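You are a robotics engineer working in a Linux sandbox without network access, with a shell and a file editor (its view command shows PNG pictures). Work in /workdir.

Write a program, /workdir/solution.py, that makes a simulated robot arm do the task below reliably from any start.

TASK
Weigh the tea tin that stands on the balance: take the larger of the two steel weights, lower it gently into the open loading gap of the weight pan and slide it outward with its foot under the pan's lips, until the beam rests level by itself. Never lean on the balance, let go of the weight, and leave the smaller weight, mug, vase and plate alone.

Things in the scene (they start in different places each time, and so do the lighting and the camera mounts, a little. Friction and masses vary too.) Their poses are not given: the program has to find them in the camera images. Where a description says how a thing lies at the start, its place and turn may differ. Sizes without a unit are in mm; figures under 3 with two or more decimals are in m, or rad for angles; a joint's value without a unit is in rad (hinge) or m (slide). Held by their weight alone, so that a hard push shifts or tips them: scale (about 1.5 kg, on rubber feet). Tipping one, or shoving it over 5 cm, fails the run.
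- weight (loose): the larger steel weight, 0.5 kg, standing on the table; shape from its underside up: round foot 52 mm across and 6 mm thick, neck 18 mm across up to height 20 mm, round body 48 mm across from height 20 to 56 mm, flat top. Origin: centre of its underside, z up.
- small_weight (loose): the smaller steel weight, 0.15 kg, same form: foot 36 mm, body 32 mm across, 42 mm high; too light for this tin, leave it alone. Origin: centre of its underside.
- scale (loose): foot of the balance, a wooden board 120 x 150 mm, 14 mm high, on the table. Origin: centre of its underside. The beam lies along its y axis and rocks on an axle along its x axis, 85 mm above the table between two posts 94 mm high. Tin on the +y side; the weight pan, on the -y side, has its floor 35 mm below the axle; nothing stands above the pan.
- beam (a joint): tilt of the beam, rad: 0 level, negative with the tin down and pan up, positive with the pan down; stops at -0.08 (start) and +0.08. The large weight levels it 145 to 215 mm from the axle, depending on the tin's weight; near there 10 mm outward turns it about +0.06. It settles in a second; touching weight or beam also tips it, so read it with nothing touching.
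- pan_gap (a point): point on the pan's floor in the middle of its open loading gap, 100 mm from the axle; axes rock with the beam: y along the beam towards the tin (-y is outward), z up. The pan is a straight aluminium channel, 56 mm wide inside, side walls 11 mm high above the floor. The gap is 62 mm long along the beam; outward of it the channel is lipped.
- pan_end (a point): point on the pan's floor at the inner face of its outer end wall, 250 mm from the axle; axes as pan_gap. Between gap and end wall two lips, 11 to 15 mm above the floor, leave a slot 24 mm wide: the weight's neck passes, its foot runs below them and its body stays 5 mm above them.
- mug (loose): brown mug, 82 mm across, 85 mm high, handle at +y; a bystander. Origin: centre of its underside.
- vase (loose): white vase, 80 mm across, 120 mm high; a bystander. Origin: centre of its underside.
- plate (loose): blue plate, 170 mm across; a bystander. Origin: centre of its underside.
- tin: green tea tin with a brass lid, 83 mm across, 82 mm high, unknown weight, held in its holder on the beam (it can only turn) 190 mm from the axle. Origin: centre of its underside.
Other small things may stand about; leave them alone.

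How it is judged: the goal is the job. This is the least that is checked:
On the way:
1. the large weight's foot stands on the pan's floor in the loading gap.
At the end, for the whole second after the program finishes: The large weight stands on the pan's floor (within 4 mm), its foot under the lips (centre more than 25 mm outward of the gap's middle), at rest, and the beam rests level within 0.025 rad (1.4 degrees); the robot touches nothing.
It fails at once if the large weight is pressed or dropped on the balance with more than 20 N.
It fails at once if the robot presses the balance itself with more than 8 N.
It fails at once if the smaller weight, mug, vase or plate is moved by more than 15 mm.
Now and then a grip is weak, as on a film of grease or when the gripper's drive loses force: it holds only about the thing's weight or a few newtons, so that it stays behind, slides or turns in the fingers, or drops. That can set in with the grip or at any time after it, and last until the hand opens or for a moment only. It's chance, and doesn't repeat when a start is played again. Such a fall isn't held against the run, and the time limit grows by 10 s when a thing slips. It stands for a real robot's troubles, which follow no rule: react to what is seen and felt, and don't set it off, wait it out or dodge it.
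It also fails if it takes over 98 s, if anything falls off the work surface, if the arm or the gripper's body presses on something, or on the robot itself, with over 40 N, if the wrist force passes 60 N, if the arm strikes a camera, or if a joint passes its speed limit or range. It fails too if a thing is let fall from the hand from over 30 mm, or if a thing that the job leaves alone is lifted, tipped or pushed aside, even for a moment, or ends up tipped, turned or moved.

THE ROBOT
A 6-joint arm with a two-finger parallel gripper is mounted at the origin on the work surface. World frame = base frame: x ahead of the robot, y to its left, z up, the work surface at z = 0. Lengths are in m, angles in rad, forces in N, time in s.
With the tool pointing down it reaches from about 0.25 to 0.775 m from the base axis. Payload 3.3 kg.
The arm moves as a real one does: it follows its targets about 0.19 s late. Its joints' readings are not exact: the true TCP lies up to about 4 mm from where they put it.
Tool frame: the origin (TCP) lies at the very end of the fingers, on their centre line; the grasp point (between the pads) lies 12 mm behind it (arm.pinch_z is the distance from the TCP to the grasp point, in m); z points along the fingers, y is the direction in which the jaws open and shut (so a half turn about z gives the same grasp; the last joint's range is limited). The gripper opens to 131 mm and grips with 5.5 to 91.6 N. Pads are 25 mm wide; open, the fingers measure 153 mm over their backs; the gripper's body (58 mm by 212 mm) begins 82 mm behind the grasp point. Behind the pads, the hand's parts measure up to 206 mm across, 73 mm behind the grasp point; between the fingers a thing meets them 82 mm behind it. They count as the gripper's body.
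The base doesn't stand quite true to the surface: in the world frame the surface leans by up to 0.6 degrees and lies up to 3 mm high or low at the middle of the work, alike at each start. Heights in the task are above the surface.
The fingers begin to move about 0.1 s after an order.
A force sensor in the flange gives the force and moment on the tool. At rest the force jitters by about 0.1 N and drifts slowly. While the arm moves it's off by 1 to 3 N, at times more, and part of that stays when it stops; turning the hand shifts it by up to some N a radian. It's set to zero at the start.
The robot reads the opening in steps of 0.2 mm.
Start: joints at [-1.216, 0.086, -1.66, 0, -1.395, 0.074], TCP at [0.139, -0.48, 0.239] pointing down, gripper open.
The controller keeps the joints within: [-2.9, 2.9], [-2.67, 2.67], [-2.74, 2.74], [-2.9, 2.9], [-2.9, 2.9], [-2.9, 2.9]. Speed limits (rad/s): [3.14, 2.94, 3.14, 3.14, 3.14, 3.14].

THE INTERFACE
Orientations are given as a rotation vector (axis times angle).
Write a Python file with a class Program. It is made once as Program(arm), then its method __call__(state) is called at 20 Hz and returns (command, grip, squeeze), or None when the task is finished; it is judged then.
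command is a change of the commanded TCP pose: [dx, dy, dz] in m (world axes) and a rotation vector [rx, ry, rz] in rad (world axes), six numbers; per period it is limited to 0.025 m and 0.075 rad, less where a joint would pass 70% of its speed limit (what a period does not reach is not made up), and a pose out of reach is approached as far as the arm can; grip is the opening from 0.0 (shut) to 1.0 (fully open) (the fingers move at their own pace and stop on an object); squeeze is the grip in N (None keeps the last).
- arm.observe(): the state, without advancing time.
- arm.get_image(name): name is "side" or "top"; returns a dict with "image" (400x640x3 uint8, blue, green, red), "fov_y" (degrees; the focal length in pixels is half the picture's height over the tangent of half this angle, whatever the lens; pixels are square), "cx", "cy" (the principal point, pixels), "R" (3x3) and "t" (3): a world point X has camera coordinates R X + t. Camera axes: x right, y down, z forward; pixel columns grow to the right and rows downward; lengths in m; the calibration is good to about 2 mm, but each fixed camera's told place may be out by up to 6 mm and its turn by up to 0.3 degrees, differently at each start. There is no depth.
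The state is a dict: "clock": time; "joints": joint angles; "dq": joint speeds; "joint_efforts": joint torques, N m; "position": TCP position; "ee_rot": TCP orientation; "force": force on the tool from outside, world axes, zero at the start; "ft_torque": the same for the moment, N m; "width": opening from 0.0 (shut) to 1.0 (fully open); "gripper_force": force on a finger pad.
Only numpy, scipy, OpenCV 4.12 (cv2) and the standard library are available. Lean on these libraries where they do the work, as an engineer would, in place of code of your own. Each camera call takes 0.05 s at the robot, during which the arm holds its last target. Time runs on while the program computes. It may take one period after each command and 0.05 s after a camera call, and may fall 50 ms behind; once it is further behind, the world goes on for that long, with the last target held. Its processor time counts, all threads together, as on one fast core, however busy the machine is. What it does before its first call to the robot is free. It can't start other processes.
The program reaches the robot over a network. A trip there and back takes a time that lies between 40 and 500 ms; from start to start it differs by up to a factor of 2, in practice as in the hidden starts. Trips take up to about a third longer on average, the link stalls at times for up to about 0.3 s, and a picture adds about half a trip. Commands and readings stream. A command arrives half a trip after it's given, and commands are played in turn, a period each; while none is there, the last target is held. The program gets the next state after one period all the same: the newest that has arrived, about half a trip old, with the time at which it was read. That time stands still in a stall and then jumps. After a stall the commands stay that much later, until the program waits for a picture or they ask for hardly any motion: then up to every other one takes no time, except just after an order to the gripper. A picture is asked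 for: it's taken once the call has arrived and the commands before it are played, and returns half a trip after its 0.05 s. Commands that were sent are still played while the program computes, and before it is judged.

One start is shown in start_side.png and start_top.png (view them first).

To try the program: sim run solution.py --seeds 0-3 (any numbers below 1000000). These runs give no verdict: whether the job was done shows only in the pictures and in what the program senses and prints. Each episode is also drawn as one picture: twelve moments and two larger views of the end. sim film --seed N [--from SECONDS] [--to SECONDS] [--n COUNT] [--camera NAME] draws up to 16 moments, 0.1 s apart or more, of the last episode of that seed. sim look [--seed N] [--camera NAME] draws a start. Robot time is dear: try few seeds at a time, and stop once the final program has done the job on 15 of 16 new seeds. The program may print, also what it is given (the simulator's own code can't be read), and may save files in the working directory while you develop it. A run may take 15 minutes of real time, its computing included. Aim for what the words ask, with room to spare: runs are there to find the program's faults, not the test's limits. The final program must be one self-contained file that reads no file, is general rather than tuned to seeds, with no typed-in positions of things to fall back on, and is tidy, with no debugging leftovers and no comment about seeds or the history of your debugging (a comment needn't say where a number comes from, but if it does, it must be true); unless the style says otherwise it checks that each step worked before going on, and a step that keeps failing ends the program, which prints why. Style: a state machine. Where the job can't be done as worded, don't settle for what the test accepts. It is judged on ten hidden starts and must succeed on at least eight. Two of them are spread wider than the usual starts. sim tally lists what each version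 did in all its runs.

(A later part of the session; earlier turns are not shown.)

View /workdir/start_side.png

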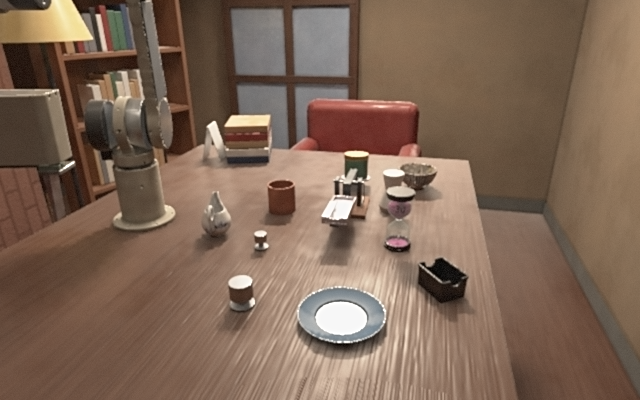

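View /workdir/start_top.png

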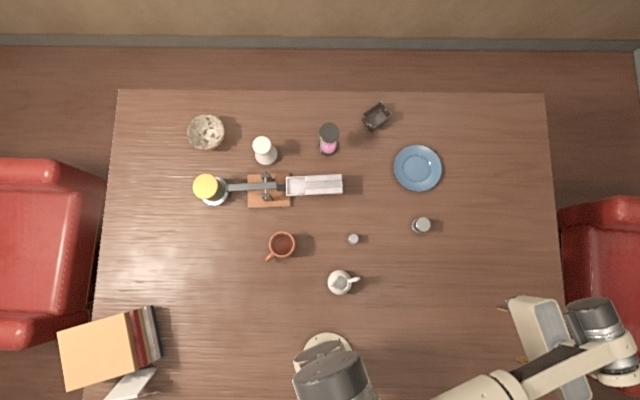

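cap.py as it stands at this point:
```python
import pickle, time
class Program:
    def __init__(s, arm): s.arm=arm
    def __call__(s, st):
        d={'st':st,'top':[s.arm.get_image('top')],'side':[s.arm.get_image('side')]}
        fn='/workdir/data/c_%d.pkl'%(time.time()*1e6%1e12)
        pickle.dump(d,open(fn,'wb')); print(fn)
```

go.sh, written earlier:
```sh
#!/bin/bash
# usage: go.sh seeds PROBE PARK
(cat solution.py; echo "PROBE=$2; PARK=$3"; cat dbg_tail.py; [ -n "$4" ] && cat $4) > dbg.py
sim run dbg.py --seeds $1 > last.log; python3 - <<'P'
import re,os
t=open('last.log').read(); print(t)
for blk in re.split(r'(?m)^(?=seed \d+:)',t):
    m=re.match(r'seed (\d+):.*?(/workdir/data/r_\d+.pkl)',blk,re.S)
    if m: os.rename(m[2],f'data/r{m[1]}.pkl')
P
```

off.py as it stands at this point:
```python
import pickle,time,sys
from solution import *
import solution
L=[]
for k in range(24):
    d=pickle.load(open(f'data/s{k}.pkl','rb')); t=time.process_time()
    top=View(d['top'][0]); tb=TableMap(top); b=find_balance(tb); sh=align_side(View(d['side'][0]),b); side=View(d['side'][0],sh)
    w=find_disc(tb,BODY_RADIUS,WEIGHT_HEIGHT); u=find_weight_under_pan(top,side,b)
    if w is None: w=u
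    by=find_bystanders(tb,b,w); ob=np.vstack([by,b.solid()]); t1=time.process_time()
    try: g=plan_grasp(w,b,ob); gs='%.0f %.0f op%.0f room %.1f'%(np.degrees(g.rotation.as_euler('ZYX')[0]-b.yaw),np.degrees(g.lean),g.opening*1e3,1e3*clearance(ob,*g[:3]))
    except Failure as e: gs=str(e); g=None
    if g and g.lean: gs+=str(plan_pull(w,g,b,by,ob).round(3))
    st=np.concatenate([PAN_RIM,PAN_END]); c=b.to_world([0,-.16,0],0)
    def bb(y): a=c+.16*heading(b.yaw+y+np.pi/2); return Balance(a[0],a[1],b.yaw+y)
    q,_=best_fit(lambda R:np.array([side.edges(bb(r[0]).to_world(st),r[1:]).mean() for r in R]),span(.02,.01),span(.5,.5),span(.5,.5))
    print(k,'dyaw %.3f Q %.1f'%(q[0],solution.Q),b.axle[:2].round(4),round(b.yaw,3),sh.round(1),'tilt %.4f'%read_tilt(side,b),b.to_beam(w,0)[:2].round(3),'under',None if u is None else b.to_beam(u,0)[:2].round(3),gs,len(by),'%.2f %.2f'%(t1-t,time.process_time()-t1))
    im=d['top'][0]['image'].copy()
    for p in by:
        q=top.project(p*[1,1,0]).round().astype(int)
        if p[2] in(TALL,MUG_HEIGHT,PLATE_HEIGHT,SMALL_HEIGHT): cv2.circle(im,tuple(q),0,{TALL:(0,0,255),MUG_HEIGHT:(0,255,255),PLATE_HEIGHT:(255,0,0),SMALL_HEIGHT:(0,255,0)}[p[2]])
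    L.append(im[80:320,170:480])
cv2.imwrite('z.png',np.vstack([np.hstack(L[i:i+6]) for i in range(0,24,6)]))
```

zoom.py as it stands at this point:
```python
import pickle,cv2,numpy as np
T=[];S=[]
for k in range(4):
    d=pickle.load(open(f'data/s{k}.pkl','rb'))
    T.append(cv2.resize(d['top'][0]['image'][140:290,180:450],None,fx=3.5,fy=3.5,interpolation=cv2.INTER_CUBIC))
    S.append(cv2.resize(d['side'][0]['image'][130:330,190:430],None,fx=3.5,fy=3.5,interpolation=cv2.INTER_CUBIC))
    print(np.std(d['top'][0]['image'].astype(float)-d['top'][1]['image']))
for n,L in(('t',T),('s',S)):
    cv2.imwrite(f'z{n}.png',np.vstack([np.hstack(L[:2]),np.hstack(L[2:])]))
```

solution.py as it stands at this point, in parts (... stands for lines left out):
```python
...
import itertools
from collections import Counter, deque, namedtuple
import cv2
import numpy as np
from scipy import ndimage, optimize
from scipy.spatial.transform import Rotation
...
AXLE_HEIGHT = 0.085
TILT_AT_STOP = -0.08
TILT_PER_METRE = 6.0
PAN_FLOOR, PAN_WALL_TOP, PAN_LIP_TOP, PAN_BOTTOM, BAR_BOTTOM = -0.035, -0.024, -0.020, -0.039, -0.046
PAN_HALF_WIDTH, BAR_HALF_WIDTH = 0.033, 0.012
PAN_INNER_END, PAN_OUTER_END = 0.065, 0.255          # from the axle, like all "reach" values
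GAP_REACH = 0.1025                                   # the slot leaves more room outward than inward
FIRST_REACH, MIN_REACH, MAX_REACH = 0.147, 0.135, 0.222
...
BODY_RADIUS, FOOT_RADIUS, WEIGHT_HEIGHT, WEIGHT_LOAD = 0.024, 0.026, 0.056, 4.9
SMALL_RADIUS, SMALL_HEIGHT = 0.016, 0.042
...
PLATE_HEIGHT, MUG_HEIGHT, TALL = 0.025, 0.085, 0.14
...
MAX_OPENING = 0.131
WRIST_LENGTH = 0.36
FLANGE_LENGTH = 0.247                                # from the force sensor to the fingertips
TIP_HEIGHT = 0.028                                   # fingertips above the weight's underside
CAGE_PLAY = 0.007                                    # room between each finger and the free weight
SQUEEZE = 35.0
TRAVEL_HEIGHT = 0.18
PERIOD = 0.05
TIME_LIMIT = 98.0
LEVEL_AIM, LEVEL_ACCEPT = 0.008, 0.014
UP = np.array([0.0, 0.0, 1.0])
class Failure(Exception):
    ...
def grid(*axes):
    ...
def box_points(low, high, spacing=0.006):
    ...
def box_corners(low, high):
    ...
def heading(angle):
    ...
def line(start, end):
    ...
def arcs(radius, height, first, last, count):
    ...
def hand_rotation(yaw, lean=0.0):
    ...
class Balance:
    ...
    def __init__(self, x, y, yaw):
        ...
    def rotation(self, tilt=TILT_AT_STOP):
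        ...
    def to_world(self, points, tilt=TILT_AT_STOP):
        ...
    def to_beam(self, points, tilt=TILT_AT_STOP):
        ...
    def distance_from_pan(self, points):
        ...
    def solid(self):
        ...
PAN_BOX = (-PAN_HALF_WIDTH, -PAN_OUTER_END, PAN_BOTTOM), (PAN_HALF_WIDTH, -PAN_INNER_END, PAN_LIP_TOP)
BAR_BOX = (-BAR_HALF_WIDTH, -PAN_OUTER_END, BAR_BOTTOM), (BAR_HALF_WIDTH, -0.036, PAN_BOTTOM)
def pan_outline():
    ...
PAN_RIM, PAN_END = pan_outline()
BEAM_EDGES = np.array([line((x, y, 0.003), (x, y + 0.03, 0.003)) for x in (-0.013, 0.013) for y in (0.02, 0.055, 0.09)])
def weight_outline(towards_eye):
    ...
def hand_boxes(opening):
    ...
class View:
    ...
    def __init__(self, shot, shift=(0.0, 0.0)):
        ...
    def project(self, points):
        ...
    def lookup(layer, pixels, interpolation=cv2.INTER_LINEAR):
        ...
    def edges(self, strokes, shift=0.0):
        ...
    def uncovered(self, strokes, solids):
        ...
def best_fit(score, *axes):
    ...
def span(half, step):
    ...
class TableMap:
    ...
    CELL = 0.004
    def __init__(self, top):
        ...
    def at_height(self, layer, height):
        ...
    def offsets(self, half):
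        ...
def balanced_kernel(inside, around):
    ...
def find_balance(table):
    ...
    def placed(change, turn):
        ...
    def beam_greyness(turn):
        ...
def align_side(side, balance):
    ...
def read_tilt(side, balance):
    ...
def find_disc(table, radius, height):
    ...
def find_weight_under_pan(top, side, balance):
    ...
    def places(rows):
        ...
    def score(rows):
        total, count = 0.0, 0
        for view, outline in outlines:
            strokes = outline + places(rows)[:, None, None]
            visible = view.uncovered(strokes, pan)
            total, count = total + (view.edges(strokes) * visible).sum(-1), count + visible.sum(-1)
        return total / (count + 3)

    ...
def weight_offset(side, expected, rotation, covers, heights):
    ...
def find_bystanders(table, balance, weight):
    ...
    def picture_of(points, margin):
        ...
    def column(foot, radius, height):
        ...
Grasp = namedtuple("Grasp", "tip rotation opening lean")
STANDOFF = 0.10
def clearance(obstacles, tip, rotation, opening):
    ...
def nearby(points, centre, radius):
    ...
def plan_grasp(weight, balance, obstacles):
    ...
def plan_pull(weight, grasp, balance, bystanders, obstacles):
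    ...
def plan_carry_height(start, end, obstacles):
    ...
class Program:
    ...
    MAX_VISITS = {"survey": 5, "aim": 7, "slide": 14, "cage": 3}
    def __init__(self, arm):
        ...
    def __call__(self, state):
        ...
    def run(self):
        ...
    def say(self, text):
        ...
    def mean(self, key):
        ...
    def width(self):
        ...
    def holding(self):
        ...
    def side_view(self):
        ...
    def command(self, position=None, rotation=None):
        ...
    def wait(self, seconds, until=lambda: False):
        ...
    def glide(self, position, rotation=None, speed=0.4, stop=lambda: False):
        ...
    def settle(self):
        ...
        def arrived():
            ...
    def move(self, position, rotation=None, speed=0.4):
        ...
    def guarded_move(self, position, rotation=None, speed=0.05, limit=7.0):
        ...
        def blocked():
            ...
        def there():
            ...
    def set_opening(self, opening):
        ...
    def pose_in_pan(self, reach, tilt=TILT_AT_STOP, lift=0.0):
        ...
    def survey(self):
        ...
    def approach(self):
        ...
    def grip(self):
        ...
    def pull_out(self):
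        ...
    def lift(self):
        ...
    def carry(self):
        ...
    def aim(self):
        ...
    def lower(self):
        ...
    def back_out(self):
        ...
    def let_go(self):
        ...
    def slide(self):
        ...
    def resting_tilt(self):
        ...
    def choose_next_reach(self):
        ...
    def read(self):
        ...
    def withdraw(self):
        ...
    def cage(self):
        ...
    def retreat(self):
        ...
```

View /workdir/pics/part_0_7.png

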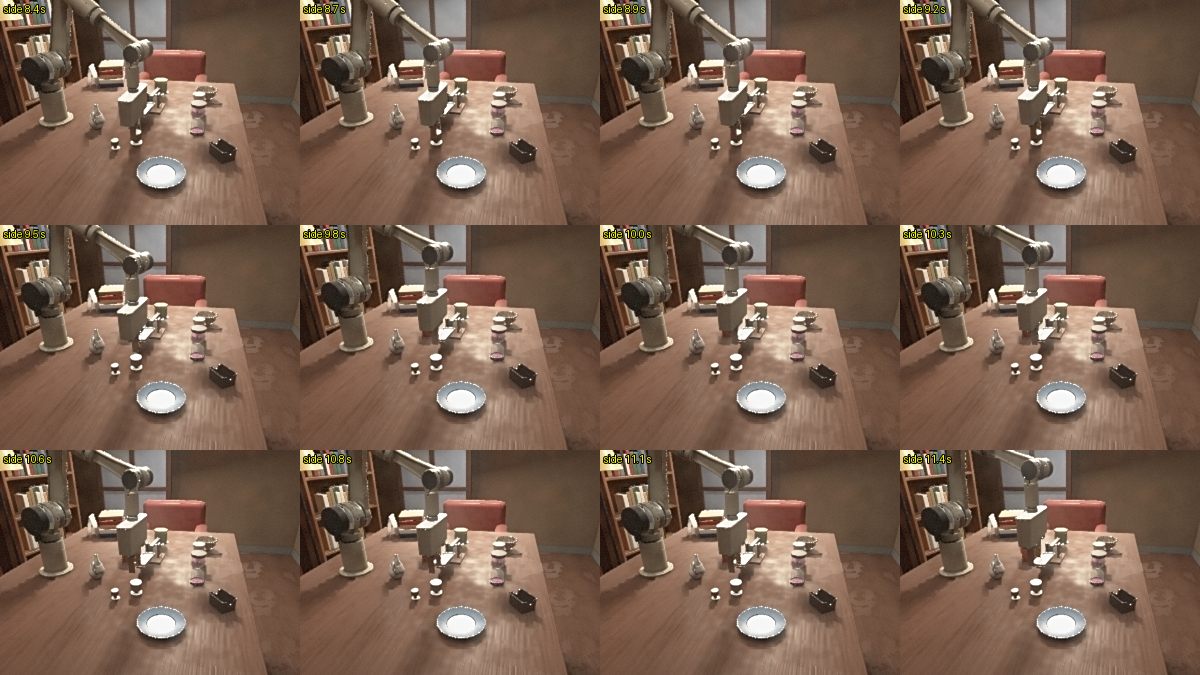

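```bash
cd /workdir; python3 - <<'E'
s=open('solution.py').read()
def rep(a,b):
    global s
    assert s.count(a)==1,(a,s.count(a)); s=s.replace(a,b)
rep("""        return total / (count + 3)
""","""        across, reach = np.abs(rows[:, 0]), -rows[:, 1]
        fits_under = (reach > 0.20) | ((across > 0.028) & (reach > 0.11))
        return total / (count + 3) * fits_under * (balance.distance_from_pan(places(rows)) < 0.035)
""")
open('solution.py','w').write(s)
E
sim run cap.py --seeds 24-79 > cap.log; python3 - <<'E'
import re,os
t=open('/workdir/cap.log').read()
for s,f in re.findall(r'seed (\d+):.*?(/workdir/data/c_\d+.pkl)',t,re.S): os.rename(f,f'/workdir/data/s{s}.pkl')
E
sed -i 's/for k in range(24):/K=range(int(sys.argv[1]),int(sys.argv[2]))\nfor k in K:/; s/range(0,24,6)/range(0,len(L)-7,8)/; s/L\[i:i+6\]/L[i:i+8]/; s/im\[80:320,170:480\]/cv2.resize(im[80:320,170:490],None,fx=.75,fy=.75,interpolation=cv2.INTER_AREA)/' off.py
sed -i 's/^    L.append/    cv2.circle(im,tuple(top.project(w+.056*UP).astype(int)),10,(255,0,255),2)\n    L.append/' off.py
OMP_NUM_THREADS=1 python3 off.py 24 80
```

View /workdir/z.png

```bash
cd /workdir; ./go.sh 12,23 False False
```

```text
24 dyaw 0.003 Q 3.1 [0.5213 0.1865] 0.105 [-0.2  3.7] tilt -0.0743 [-0.094 -0.257] under None 0 0 op76 room 33.0 6689 0.78 0.04
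25 dyaw 0.001 Q 2.6 [ 0.6476 -0.0066] 0.037 [ 3.8 -2.5] tilt -0.0797 [-0.174 -0.021] under None -0 0 op76 room 30.9 5930 0.55 0.02
26 dyaw 0.011 Q 2.6 [0.6146 0.2019] 0.198 [2.4 0.1] tilt -0.0770 [-0.333 -0.483] under None -0 0 op76 room 33.0 4811 0.55 0.03
27 dyaw -0.027 Q 5.9 [0.476  0.2325] 0.015 [-2.2  0.5] tilt -0.0810 [ 0.038 -0.336] under [ 0.013 -0.24 ] 0 0 op76 room 27.6 6799 0.49 0.02
28 dyaw 0.000 Q 2.6 [0.6123 0.1439] -0.129 [0.3 1.4] tilt -0.0763 [-0.178 -0.1  ] under None 0 0 op76 room 33.0 4512 0.49 0.02
29 dyaw -0.002 Q 2.7 [0.4883 0.2391] -0.016 [ 0.5 -0.5] tilt -0.0766 [ 0.014 -0.395] under None 0 0 op76 room 33.0 6629 0.60 0.03
30 dyaw -0.003 Q 2.7 [0.4656 0.0411] 0.148 [ 3.1 -0.4] tilt -0.0795 [-0.145 -0.275] under None -0 0 op76 room 33.0 4655 0.68 0.03
31 dyaw -0.003 Q 3.1 [0.6007 0.1287] 0.075 [-6.1 -0.9] tilt -0.0754 [-0.128 -0.233] under None 0 0 op76 room 33.0 6081 0.67 0.04
32 dyaw 0.005 Q 3.0 [0.6469 0.0544] 0.006 [ 0.4 -1.2] tilt -0.0747 [-0.27  -0.225] under None -0 0 op76 room 33.0 5730 0.71 0.03
33 dyaw -0.000 Q 3.0 [0.6087 0.1784] -0.025 [-0.3  0.5] tilt -0.0757 [-0.098 -0.165] under None 0 0 op76 room 33.0 4984 0.47 0.03
34 dyaw -0.005 Q 2.4 [0.5415 0.1069] 0.177 [ 2.4 -2. ] tilt -0.0789 [-0.162 -0.329] under None 0 0 op76 room 33.0 6736 0.67 0.03
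35 dyaw -0.009 Q 2.9 [0.5337 0.0348] 0.325 [-1.   1.1] tilt -0.0778 [-0.219 -0.349] under None -0 0 op76 room 33.0 5083 0.68 0.03
36 dyaw 0.006 Q 2.9 [0.5881 0.0097] 0.044 [ 0.3 -3.5] tilt -0.0783 [-0.169 -0.015] under None 0 0 op76 room 29.6 5228 0.67 0.03
37 dyaw -0.012 Q 2.3 [0.6589 0.1554] 0.205 [-3.2 -1.1] tilt -0.0797 [-0.208 -0.23 ] under None -0 0 op76 room 33.0 4354 0.65 0.04
38 dyaw -0.001 Q 3.0 [0.4854 0.1254] 0.167 [ 0.4 -2.4] tilt -0.0788 [-0.194 -0.462] under None 0 0 op76 room 33.0 5244 0.68 0.03
39 dyaw 0.002 Q 2.5 [0.6557 0.02  ] 0.001 [1.4 0.1] tilt -0.0767 [-0.222 -0.272] under None 0 0 op76 room 24.8 5882 0.66 0.04
40 dyaw 0.008 Q 3.9 [0.5229 0.0871] -0.119 [ 6.7 -2.3] tilt -0.0783 [-0.074 -0.354] under [-0.068 -0.188] 0 0 op76 room 30.1 6305 0.62 0.03
41 dyaw 0.003 Q 2.6 [0.5672 0.2081] 0.259 [0.9 0.5] tilt -0.0772 [-0.199 -0.506] under None 0 0 op76 room 27.5 5764 0.62 0.03
42 dyaw 0.019 Q 2.8 [0.5861 0.205 ] 0.186 [ 0.5 -3. ] tilt -0.0806 [-0.101 -0.298] under None 0 0 op76 room 33.0 4377 0.53 0.02
43 dyaw 0.009 Q 2.7 [0.6011 0.0056] 0.263 [3.2 1.7] tilt -0.0766 [-0.2   -0.127] under None 0 0 op76 room 33.0 5547 0.53 0.04
44 dyaw -0.005 Q 3.2 [0.5068 0.1656] 0.332 [-1.9  1.7] tilt -0.0775 [-0.1   -0.191] under None -0 0 op76 room 33.0 6683 0.67 0.04
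45 dyaw -0.015 Q 2.5 [0.6374 0.1344] 0.261 [-5.2 -3.3] tilt -0.0799 [-0.267 -0.379] under None -40 0 op76 room 23.5 6077 0.43 0.02
46 dyaw 0.011 Q 3.3 [0.6165 0.0842] 0.152 [ 0.3 -2.5] tilt -0.0781 [-0.15  -0.011] under None 0 0 op76 room 28.0 6160 0.43 0.02
47 dyaw 0.005 Q 4.3 [0.4832 0.1897] -0.097 [-3.1  0.7] tilt -0.0754 [-0.003 -0.315] under [-0.043 -0.235] -50 0 op76 room 16.3 6955 0.44 0.03
48 dyaw 0.006 Q 3.8 [0.5604 0.0367] 0.184 [-1.9 -3.6] tilt -0.0776 [-0.087 -0.141] under [-0.043 -0.122] -0 0 op76 room 26.0 6828 0.42 0.03
49 dyaw 0.009 Q 2.8 [0.5433 0.2564] 0.154 [ 1.7 -1.3] tilt -0.0767 [-0.069 -0.324] under None 0 0 op76 room 28.5 6271 0.38 0.02
50 dyaw 0.016 Q 3.4 [0.6183 0.0974] 0.329 [ 2.1 -0. ] tilt -0.0764 [-0.233 -0.225] under [-0.045 -0.127] 0 0 op76 room 33.0 5080 0.39 0.02
51 dyaw 0.002 Q 3.4 [0.5758 0.0622] -0.041 [-2.9 -0.4] tilt -0.0764 [-0.186 -0.312] under None 0 0 op76 room 33.0 6654 0.53 0.03
52 dyaw -0.001 Q 2.8 [0.6222 0.1032] -0.145 [ 3.3 -2.2] tilt -0.0735 [-0.133 -0.143] under None 0 0 op76 room 33.0 4243 0.47 0.02
53 dyaw 0.020 Q 3.4 [0.6266 0.1756] 0.307 [ 2.2 -3.2] tilt -0.0666 [-0.223 -0.297] under None -0 0 op76 room 33.0 5586 0.50 0.03
54 dyaw -0.009 Q 4.6 [0.4685 0.1406] 0.14 [-0.8 -1.3] tilt -0.0776 [-0.223 -0.469] under [-0.05  -0.163] 0 0 op76 room 33.0 6749 0.42 0.02
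55 dyaw 0.021 Q 2.5 [0.5474 0.1854] -0.042 [ 3.2 -1.3] tilt -0.0773 [-0.142 -0.451] under None -0 0 op76 room 33.0 5806 0.45 0.02
56 dyaw 0.005 Q 2.7 [0.6397 0.1129] 0.198 [-0.8 -1.4] tilt -0.0782 [-0.228 -0.178] under None -0 0 op76 room 33.0 5301 0.51 0.03
57 dyaw 0.013 Q 2.7 [0.5216 0.1698] 0.009 [-0.5 -0.9] tilt -0.0769 [-0.057 -0.319] under None -0 0 op76 room 17.1 6071 0.71 0.04
58 dyaw 0.008 Q 2.7 [0.4636 0.1563] -0.044 [0.7 0.1] tilt -0.0779 [-0.107 -0.487] under None -0 0 op76 room 33.0 4567 0.69 0.03
59 dyaw 0.005 Q 3.4 [0.5118 0.107 ] 0.032 [ 1.8 -2.3] tilt -0.0780 [-0.017 -0.493] under [-0.058 -0.119] 10 0 op76 room 14.5 6279 0.66 0.04
60 dyaw 0.001 Q 2.6 [0.5713 0.1916] 0.337 [-3.2 -1.9] tilt -0.0776 [-0.251 -0.309] under None -0 0 op76 room 33.0 5069 0.46 0.02
61 dyaw -0.005 Q 3.0 [0.5197 0.1665] 0.2 [-0.7 -0.3] tilt -0.0764 [-0.094 -0.42 ] under None 0 0 op76 room 23.9 6824 0.63 0.04
62 dyaw 0.011 Q 2.9 [0.4988 0.2584] -0.009 [2.5 1.1] tilt -0.0745 [-0.112 -0.549] under None -0 0 op76 room 33.0 6582 0.63 0.03
63 dyaw -0.004 Q 2.5 [0.6142 0.1489] 0.107 [ 2.2 -3.8] tilt -0.0796 [-0.212 -0.134] under None 0 0 op76 room 29.9 6207 0.69 0.03
64 dyaw -0.009 Q 2.6 [0.5459 0.1278] 0.008 [-3.4 -0.9] tilt -0.0793 [-0.027 -0.507] under None 0 0 op76 room 33.0 5798 0.68 0.02
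65 dyaw -0.005 Q 3.2 [0.6034 0.0532] -0.037 [-3.8  0.5] tilt -0.0794 [-0.109 -0.17 ] under None -0 0 op76 room 33.0 5719 0.45 0.03
66 dyaw 0.003 Q 3.4 [0.5971 0.0716] 0.169 [ 4.8 -0.4] tilt -0.0791 [-0.165 -0.149] under [ 0.029 -0.165] 0 0 op76 room 20.0 4799 0.43 0.02
67 dyaw -0.010 Q 2.6 [0.5823 0.1955] 0.003 [-1.5 -0.3] tilt -0.0776 [-0.11  -0.185] under None -0 0 op76 room 33.0 6647 0.44 0.03
68 dyaw -0.008 Q 3.2 [0.5827 0.2778] 0.161 [-2.4 -0.9] tilt -0.0747 [-0.098 -0.271] under None 0 0 op76 room 33.0 5864 0.42 0.02
69 dyaw -0.013 Q 2.6 [0.5687 0.1335] 0.237 [ 1.6 -1.2] tilt -0.0785 [-0.162 -0.086] under None 0 0 op76 room 22.7 4430 0.44 0.02
70 dyaw 0.007 Q 2.4 [0.5593 0.2508] 0.327 [ 1.1 -2.2] tilt -0.0767 [-0.219 -0.32 ] under None -0 0 op76 room 33.0 5939 0.45 0.02
71 dyaw 0.014 Q 2.3 [0.5843 0.0499] 0.155 [ 1.3 -0.5] tilt -0.0761 [-0.252 -0.258] under None 0 0 op76 room 33.0 4926 0.46 0.02
72 dyaw -0.000 Q 3.9 [0.5678 0.098 ] -0.097 [ 0. -2.] tilt -0.0798 [-0.001 -0.223] under [-0.001 -0.223] 66 65 op74 room 10.5[-0.099 -0.016  0.   ] 5409 0.45 0.27
73 dyaw 0.003 Q 4.6 [0.4716 0.0991] 0.341 [-1.2 -1.9] tilt -0.0750 [-0.243 -0.342] under [-0.056 -0.144] 0 0 op76 room 33.0 5850 0.53 0.02
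74 dyaw 0.014 Q 2.9 [0.5472 0.204 ] 0.178 [ 5.  -1.3] tilt -0.0793 [-0.096 -0.335] under None 0 0 op76 room 33.0 6525 0.44 0.02
75 dyaw 0.001 Q 3.0 [0.6333 0.1261] 0.193 [ 4.4 -1.2] tilt -0.0788 [-0.176 -0.2  ] under None -0 0 op76 room 33.0 5951 0.47 0.02
76 dyaw 0.000 Q 2.9 [0.6478 0.1603] 0.203 [1.5 1.5] tilt -0.0778 [-0.303 -0.298] under None -0 0 op76 room 33.0 4438 0.71 0.03
77 dyaw -0.008 Q 2.9 [0.5853 0.1793] 0.017 [-3.5 -1.9] tilt -0.0788 [-0.083 -0.274] under None 0 0 op76 room 33.0 6622 0.68 0.04
78 dyaw 0.000 Q 3.1 [0.5942 0.1738] 0.26 [-2.8 -0.7] tilt -0.0772 [-0.107 -0.208] under None -0 0 op76 room 33.0 5272 0.62 0.05
79 dyaw -0.211 Q 3.9 [ 0.6147 -0.2612] 3.098 [-0.7  3.1] tilt -0.0514 [ 0.045 -0.279] under [ 0.045 -0.279] -20 0 op76 room 13.0 7310 0.66 0.06
```

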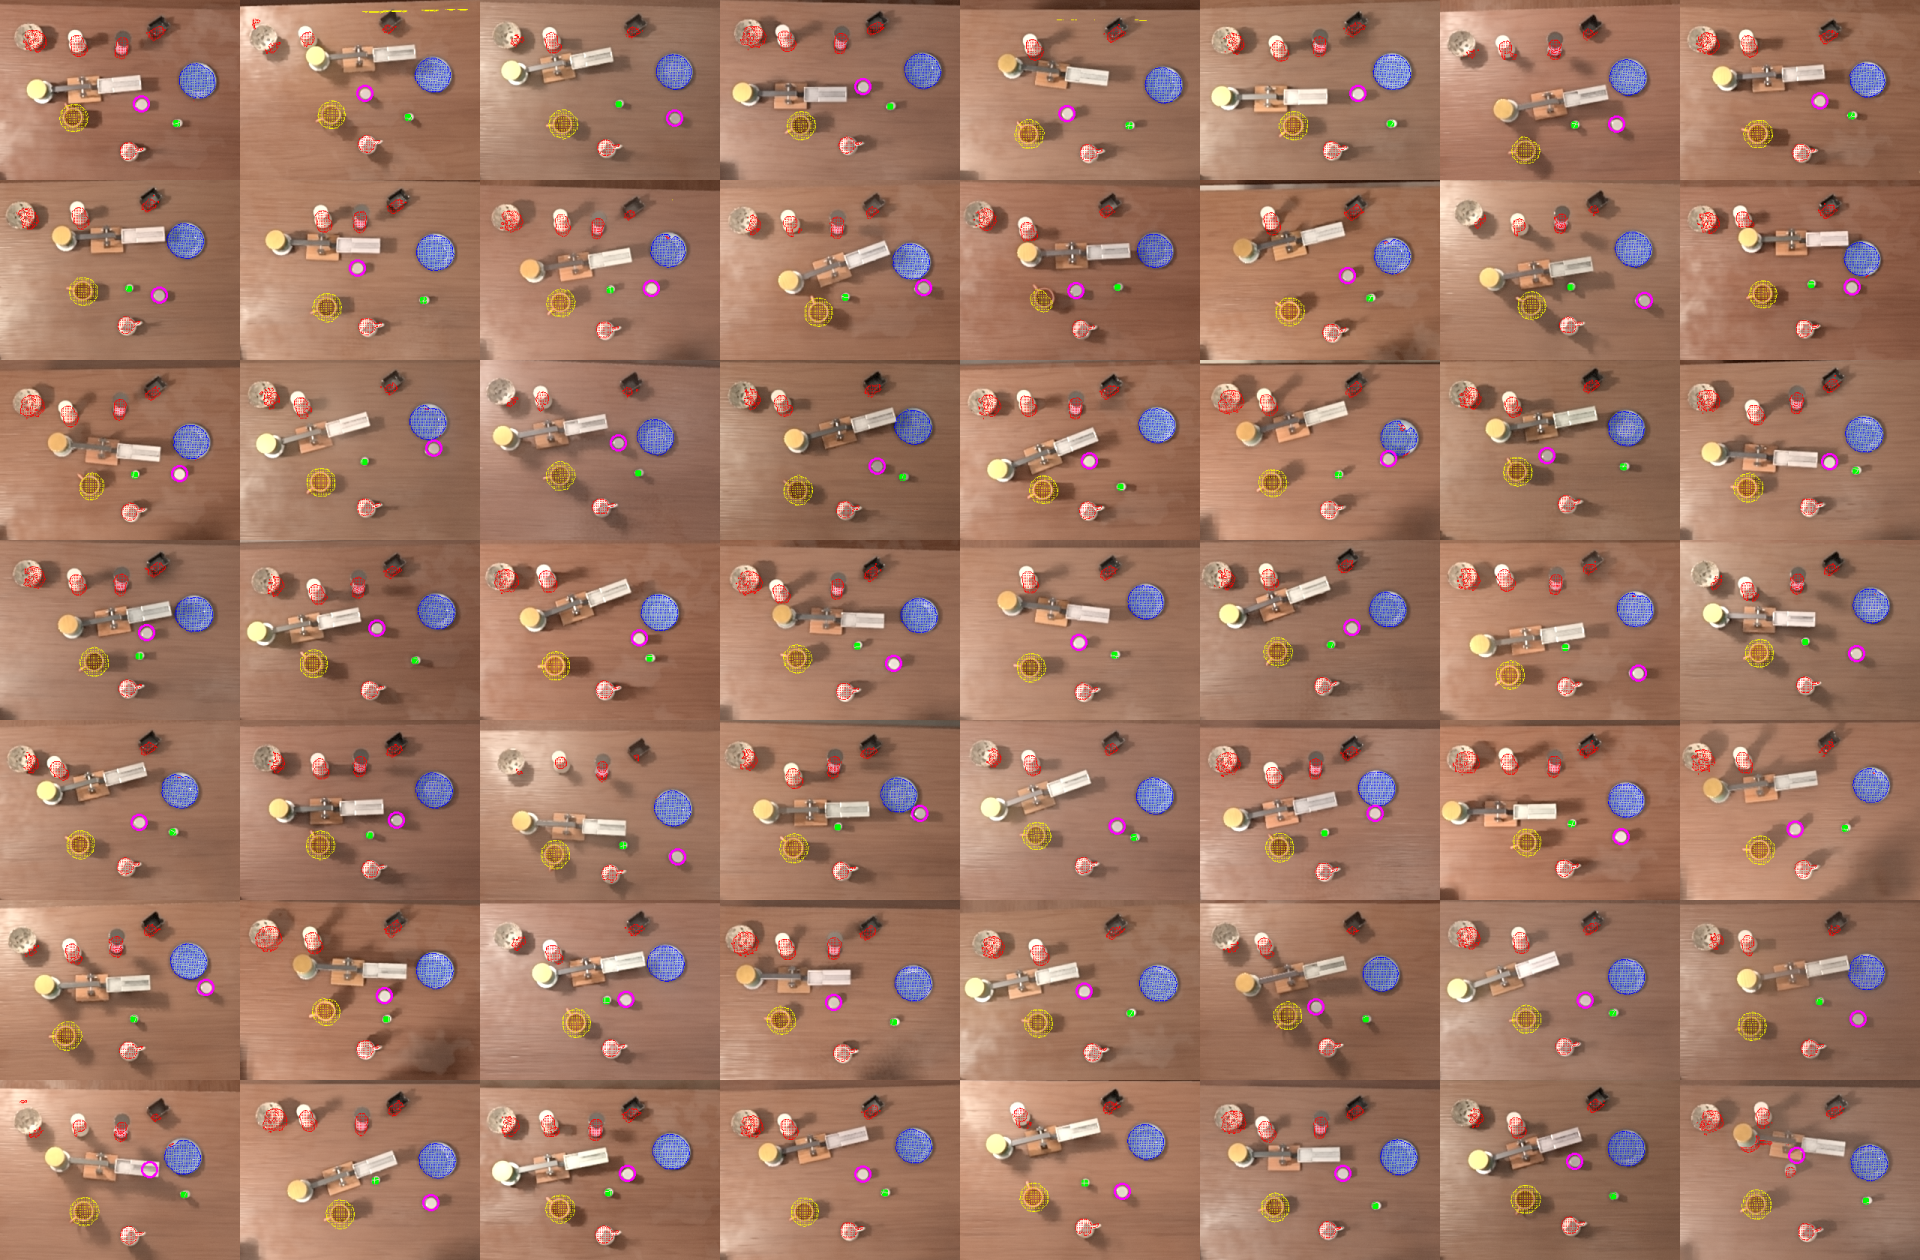

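```text
seed 12: ran (63.72 s, 0.51 s of it while the program computed)
  peaks (forces smoothed over 0.04 s; joint_speed as a share of its limit): {'wrist_N': 8.89, 'joint_speed': 0.36}
  printed:
      0.0 s  balance at [0.501 0.277], turned -0.07; weight at [0.478 0.036]
     11.3 s  gripped; the weight stood +3.7 mm off centre
     11.3 s  pulling the weight 80 mm out from under the pan
     21.2 s  balance at [0.501 0.277], turned -0.07; weight at [ 0.447 -0.038]
     29.8 s  gripped; the weight stood +0.3 mm off centre
     34.2 s  the weight hangs -0.3 mm across, -3.2 mm up (fit 6.1)
     43.5 s  touched down -0.7 mm from where the floor should be
     48.6 s  weight at 147.0 mm: tilt -0.079
     51.9 s  weight at 162.0 mm: tilt -0.079
     55.2 s  weight at 177.0 mm: tilt -0.079
     59.2 s  weight at 192.0 mm: tilt +0.003
     62.0 s  done: the beam rests at +0.005 with the weight 192 mm from the axle
    /workdir/data/r_219734584318.pkl
seed 23: ran (61.53 s, 0.37 s of it while the program computed)
  peaks (forces smoothed over 0.04 s; joint_speed as a share of its limit): {'wrist_N': 10.67, 'joint_speed': 0.41}
  printed:
      0.0 s  balance at [0.548 0.197], turned -0.10; weight at [ 0.541 -0.03 ]
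     10.8 s  gripped; the weight stood +2.1 mm off centre
     10.8 s  pulling the weight 100 mm out from under the pan
     20.8 s  balance at [0.548 0.197], turned -0.10; weight at [ 0.604 -0.106]
     27.9 s  gripped; the weight stood -8.8 mm off centre
     31.9 s  the weight hangs -0.5 mm across, +2.8 mm up (fit 6.5)
     39.7 s  touched down +0.8 mm from where the floor should be
     44.8 s  weight at 147.0 mm: tilt -0.082
     47.8 s  weight at 162.0 mm: tilt -0.082
     50.7 s  weight at 177.0 mm: tilt -0.082
     53.9 s  weight at 192.0 mm: tilt -0.064
     57.4 s  weight at 202.6 mm: tilt -0.006
     59.9 s  done: the beam rests at -0.005 with the weight 203 mm from the axle
    /workdir/data/r_219742462842.pkl
seed 12 drawn, picture: /workdir/pics/film_91_12.png
seed 23 drawn, picture: /workdir/pics/film_91_23.png
2 run
```

View /workdir/pics/film_91_23.png

```bash
cd /workdir; cat > o3.py <<'E'
import pickle,sys
from solution import *
L=[]
for k in map(int,sys.argv[1:]):
    d=pickle.load(open(f'data/s{k}.pkl','rb')); top=View(d['top'][0]); b=find_balance(TableMap(top)); side=View(d['side'][0],align_side(View(d['side'][0]),b)); R=[]
    for v,st in((top,np.concatenate([PAN_RIM,BEAM_EDGES])),(side,np.concatenate([PAN_RIM,PAN_END]))):
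        c=v.project(b.to_world([0,-.13,-.03])).astype(int);Z=5
        im=cv2.resize(v.image[c[1]-40:c[1]+40,c[0]-46:c[0]+46].astype(np.uint8),None,fx=Z,fy=Z,interpolation=cv2.INTER_CUBIC)
        for q in (v.project(b.to_world(st))-c+[46.5,40.5]).reshape(-1,2)*Z: cv2.circle(im,tuple(q.astype(int)),1,(0,0,255),-1)
        R.append(im)
    L.append(np.vstack(R))
cv2.imwrite('z.png',np.hstack(L))
E
python3 o3.py 79 53 27 55; cat > w.py <<'E'
import pickle
from solution import *
import solution
A=[]
for k in range(80):
    d=pickle.load(open(f'data/s{k}.pkl','rb')); top=View(d['top'][0]); tb=TableMap(top)
    r=[]
    for rad,h in((BODY_RADIUS,WEIGHT_HEIGHT),(SMALL_RADIUS,SMALL_HEIGHT)):
        c=find_disc(tb,rad,h); r.append(None if c is None else np.sort(top.edges(arcs(rad,h-.001,0,2*np.pi,12)+c))[:3].round(1))
    print(k,*r,end=' | ' if k%3<2 else '\n')
E
python3 w.py
```

View /workdir/z.png

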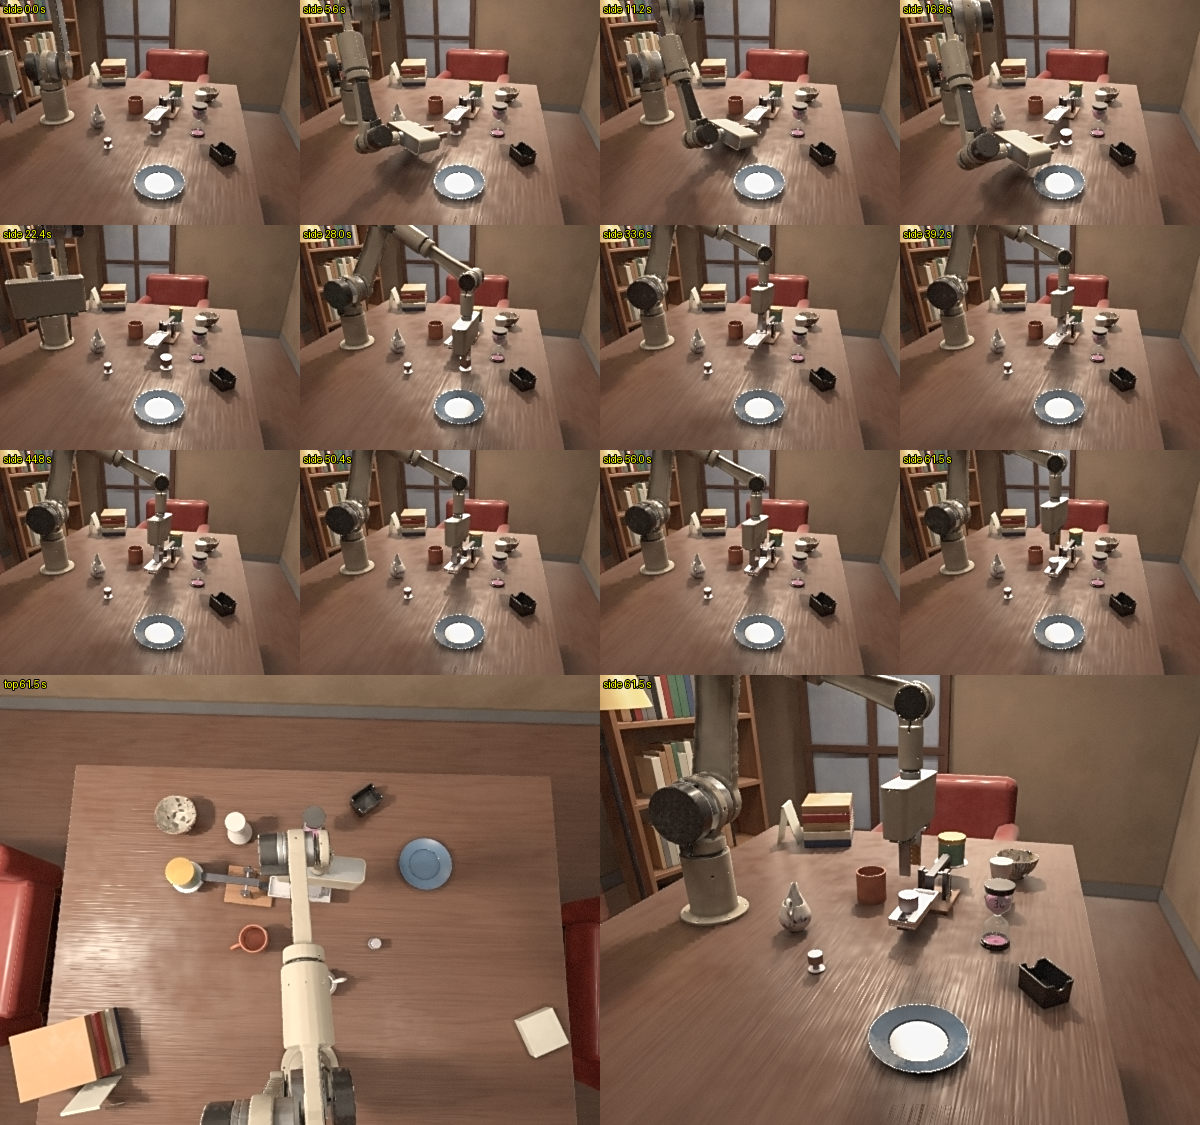

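```text
0 [5.4 6.2 7.1] [8.1 8.1 8.4] | 1 [4.  6.7 7.3] [5.6 6.6 7.2] | 2 [5.7 6.  6.2] [6.9 7.  7.1]
3 [5.5 5.5 6.2] [6.4 6.6 6.8] | 4 [6.  6.6 6.9] [6.4 6.4 6.9] | 5 [8.2 8.5 8.6] [6.4 6.8 6.9]
6 [6.6 7.  7.3] [6.8 7.2 7.6] | 7 [7.2 7.3 7.3] [5.6 6.3 6.5] | 8 [8.  8.4 8.5] [6.4 6.8 7.4]
9 [6.  6.3 6.5] [6.2 6.6 7.5] | 10 [5.2 5.5 6.3] [5.4 5.5 6.1] | 11 [6.4 6.7 7.1] [7.4 7.4 7.6]
12 None [5.9 6.8 7. ] | 13 [6.6 6.7 7.2] [6.2 6.6 6.6] | 14 [5.9 6.  6.6] [6.4 6.7 7. ]
15 [8.  8.5 8.6] [7.3 7.3 7.5] | 16 [7.  7.4 7.5] [5.8 6.2 7.4] | 17 [6.1 6.4 6.5] [5.9 5.9 6. ]
18 [6.2 6.3 6.5] [6.8 7.3 7.4] | 19 [7.7 7.8 7.8] [7.2 7.3 7.4] | 20 [7.  7.4 7.4] [6.4 6.6 7. ]
21 [6.7 7.1 7.2] [6.8 7.1 7.4] | 22 [8.  8.  8.1] [6.  6.  6.9] | 23 None [6.3 6.8 7.1]
24 [5.4 6.4 7. ] [6.2 6.3 6.7] | 25 [6.9 7.  7.3] [5.9 6.2 6.4] | 26 [6.2 6.3 6.5] [4.3 5.3 5.5]
27 [7.5 7.6 7.9] [5.6 5.9 6. ] | 28 [6.9 7.4 7.6] [4.8 5.9 5.9] | 29 [6.9 7.  7.1] [6.1 6.5 6.9]
30 [7.7 7.7 7.9] [7.6 8.2 8.4] | 31 [6.1 6.8 7.4] [7.1 7.3 7.6] | 32 [5.9 5.9 6.3] [6.1 6.6 7. ]
33 [5.3 6.3 6.8] [6.8 6.8 6.9] | 34 [6.6 7.2 7.3] [6.6 6.6 7. ] | 35 [6.9 7.  7. ] [6.7 6.9 7.2]
36 [6.1 6.6 7. ] [6.2 6.4 6.5] | 37 [6.7 7.  7. ] [6.5 6.9 7.6] | 38 [6.8 6.9 6.9] [6.6 7.5 8.1]
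39 [6.8 6.9 7.2] [6.6 6.9 7.1] | 40 [8.1 8.4 8.4] [6.9 7.4 7.5] | 41 [6.7 6.9 7.1] [5.5 5.9 6.9]
42 [7.3 7.3 7.5] [5.9 6.  6.2] | 43 [5.3 5.4 5.7] [5.5 5.5 5.8] | 44 [5.6 5.8 6.5] [5.5 5.5 7. ]
45 [5.6 6.5 6.5] [6.3 6.5 6.7] | 46 [5.1 6.  6. ] [6.7 6.7 6.9] | 47 [5.8 6.  7.1] [5.7 5.8 6.2]
48 [6.3 6.6 6.7] [6.2 6.2 7. ] | 49 [6.3 6.9 7.4] [6.6 6.8 6.9] | 50 [7.4 7.4 7.9] [5.6 6.2 6.9]
51 [7.9 7.9 8. ] [5.2 6.1 6.3] | 52 [5.7 5.8 7. ] [5.5 5.6 6.3] | 53 [6.7 6.8 7.2] [6.2 6.3 6.4]
54 [8.1 8.2 8.3] [6.9 7.3 7.6] | 55 [6.9 7.1 7.7] [6.4 7.  7.5] | 56 [5.7 5.8 6.6] [5.8 5.9 6.8]
57 [7.3 7.4 8.2] [6.4 6.6 7. ] | 58 [6.5 6.8 6.9] [7.4 7.8 7.8] | 59 [7.1 7.1 7.6] [6.3 6.5 6.8]
60 [6.5 6.7 7. ] [5.5 6.3 6.5] | 61 [6.7 6.9 7.1] [6.9 7.4 7.4] | 62 [7.  7.3 7.5] [5.8 6.3 6.9]
63 [6.7 6.7 6.9] [6.6 6.7 6.7] | 64 [8.2 8.2 8.2] [6.3 6.7 6.8] | 65 [5.5 5.5 6.5] [5.5 5.9 7. ]
66 [6.6 6.7 6.7] [6.  6.4 7.2] | 67 [5.3 5.8 6.3] [6.8 6.9 7. ] | 68 [6.5 6.7 7.2] [6.6 6.7 7. ]
69 [7.  7.2 7.2] [5.1 5.2 6.1] | 70 [6.2 6.5 6.7] [5.7 6.  6.1] | 71 [6.  6.4 6.4] [5.2 5.4 5.8]
72 None [6.2 6.3 6.3] | 73 [7.1 7.1 7.3] [5.7 6.9 7. ] | 74 [6.8 7.6 8.2] [7.1 8.  8.2]
75 [6.  6.9 7.2] [5.4 6.1 6.7] | 76 [6.8 7.5 7.7] [5.9 6.8 6.9] | 77 [6.7 6.9 7.5] [6.8 6.9 6.9]
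78 [5.8 5.9 6.6] [5.6 5.7 5.9] | 79 None [6.2 6.5 6.8] |
```

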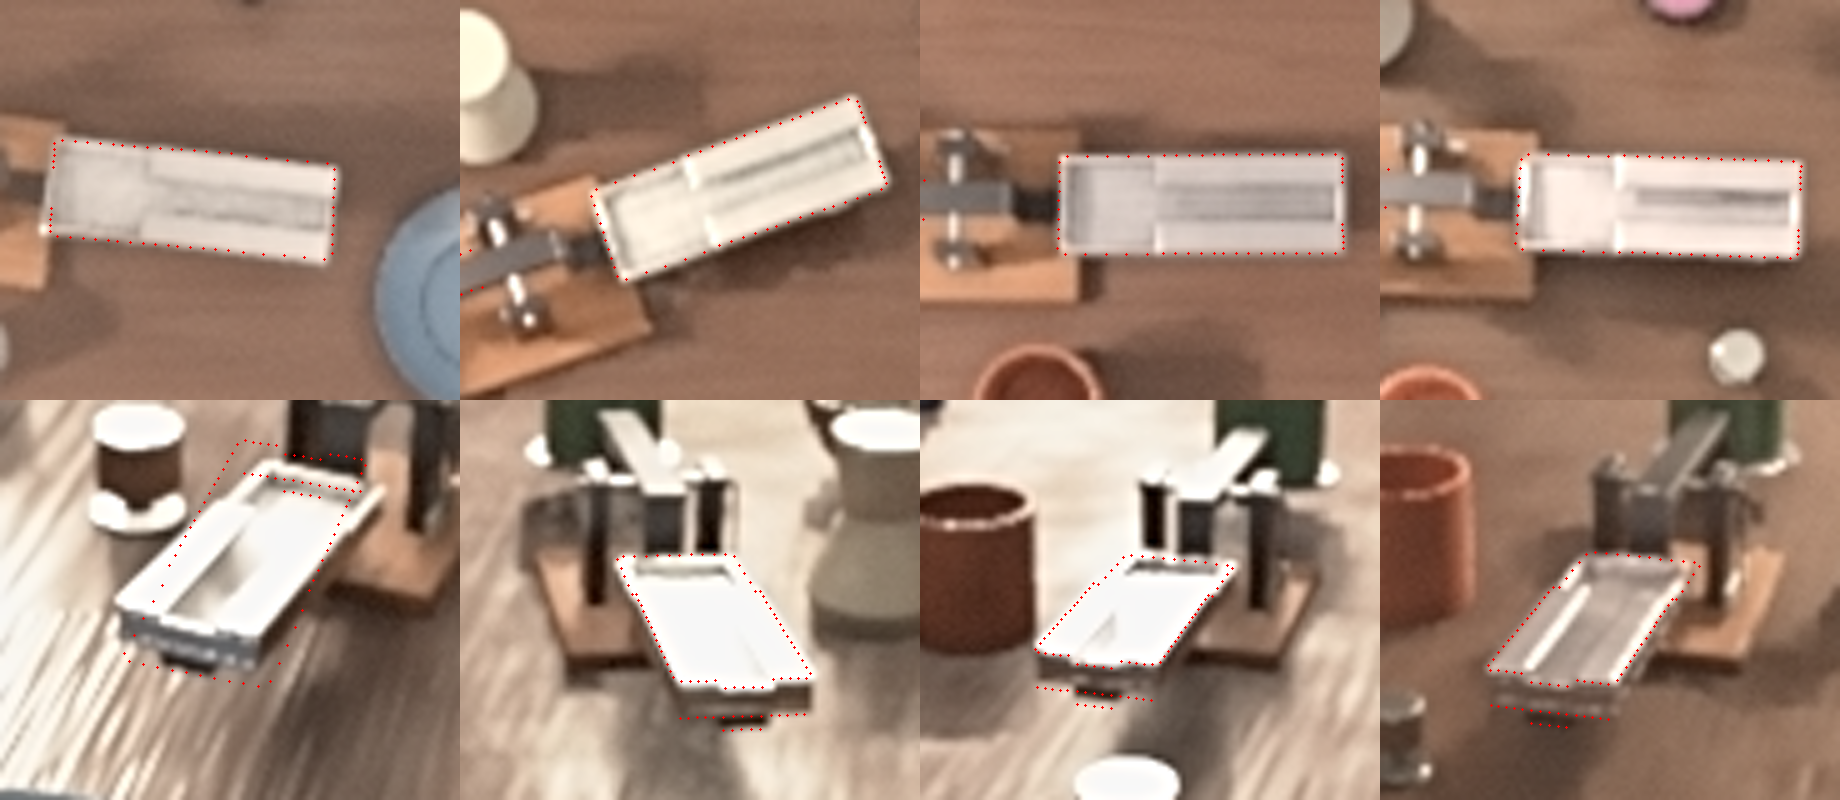

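```bash
cd /workdir; cat > o4.py <<'E'
import pickle,sys
from solution import *
np.set_printoptions(suppress=True,linewidth=220,precision=2)
st=np.concatenate([PAN_RIM,PAN_END]); A=[];S=[];cache={}
for k in range(79):
    d=pickle.load(open(f'data/s{k}.pkl','rb')); top=View(d['top'][0]); b=find_balance(TableMap(top)); sh=align_side(View(d['side'][0]),b); side=View(d['side'][0],sh)
    cache[k]=((*b.axle[:2],b.yaw),sh)
    X=b.to_world(st); uv=side.project(X); t=uv[:,-1]-uv[:,0]; t/=np.linalg.norm(t,axis=1,keepdims=True); n=np.stack([-t[:,1],t[:,0]],1)
    hor=abs(st[:,0,0]-st[:,-1,0])>1e-4; n[hor]*=np.sign(n[hor,1:]); n[~hor]*=np.sign(n[~hor,:1])
    o=np.arange(-1.6,1.61,.05); e=side.edges(X,o[:,None,None,None]*n[None,:,None,:]); A.append(o[e.argmax(0)])
    S.append(side.lookup(side.image,side.project(b.to_world(np.array([[[.022,-.23,-.02],[-.022,-.23,-.02]]])))).mean())
    if k in(27,53,55): print(k,A[-1],e.max(0))
A=np.array(A);S=np.array(S)>235;print(S.sum())
for i,s in enumerate(st): print(i,s.mean(0).round(3)*1000,'sat %.2f %.2f   unsat %.2f %.2f'%(np.median(A[S,i]),A[S,i].std(),np.median(A[~S,i]),A[~S,i].std()))
pickle.dump(cache,open('cache.pkl','wb'))
d=pickle.load(open(f'data/s79.pkl','rb')); cv2.imwrite('z.png',cv2.resize(d['top'][0]['image'][130:260,220:420],None,fx=6,fy=6,interpolation=cv2.INTER_CUBIC))
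E
python3 o4.py
```

View /workdir/z.png

```text
27 [ 1.6  -0.75 -0.8  -1.45 -1.6   0.15  0.55  0.4   0.3   0.15 -1.4   0.4  -1.35 -0.4  -0.2   1.15 -1.4 ] [ 4.31  4.14  4.74  8.76  8.25 10.5  10.74 11.94 11.99 12.09  8.77 10.55  8.25  4.86 10.9  10.08 10.16]
53 [-0.85 -0.6  -0.35 -0.05 -0.3   1.25  0.45  0.65  1.15  1.55 -0.2   1.15  1.6  -0.55  0.8   1.6  -0.4 ] [10.41 10.65 10.9  11.11  9.94 10.36  4.05  5.05  4.79  6.4  10.07 10.46  3.54  8.19 11.07  8.63  9.55]
55 [-0.7  -0.1   0.    0.1  -0.15  0.55 -0.1   0.1   0.2   0.25 -0.55  0.25 -0.15 -0.25  0.55 -0.05 -1.6 ] [ 8.94  7.02  6.32  6.75  8.92  7.14  7.11  9.39  9.69 10.02  6.61  7.73  3.63  4.59  7.4   5.8   4.36]
49
0 [-33. -98. -24.] sat -0.40 0.57   unsat -0.32 0.37
1 [ -33. -153.  -20.] sat -0.40 0.33   unsat -0.10 0.38
2 [ -33. -193.  -20.] sat -0.30 0.25   unsat -0.05 0.42
3 [ -33. -233.  -20.] sat -0.30 0.29   unsat -0.15 0.29
4 [-16. -65. -24.] sat -0.60 0.33   unsat -0.27 0.30
5 [ -22. -255.  -20.] sat 0.90 0.28   unsat 0.43 0.27
6 [ 33. -98. -24.] sat 0.35 0.35   unsat 0.13 0.65
7 [  33. -153.  -20.] sat 0.20 0.24   unsat 0.08 0.50
8 [  33. -193.  -20.] sat 0.35 0.21   unsat 0.03 0.49
9 [  33. -233.  -20.] sat 0.40 0.28   unsat 0.10 0.31
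10 [ 16. -65. -24.] sat -0.70 0.27   unsat -0.40 0.27
11 [  22. -255.  -20.] sat 0.85 0.26   unsat 0.28 0.33
12 [ -22. -255.  -39.] sat -0.20 0.67   unsat -0.15 0.63
13 [  22. -255.  -39.] sat -0.30 0.58   unsat -0.35 0.64
14 [   0. -255.  -24.] sat 0.65 0.24   unsat 0.55 0.17
15 [   0. -255.  -39.] sat -0.20 0.81   unsat -0.15 0.36
16 [   0. -255.  -46.] sat -0.25 0.51   unsat -0.27 0.62
```

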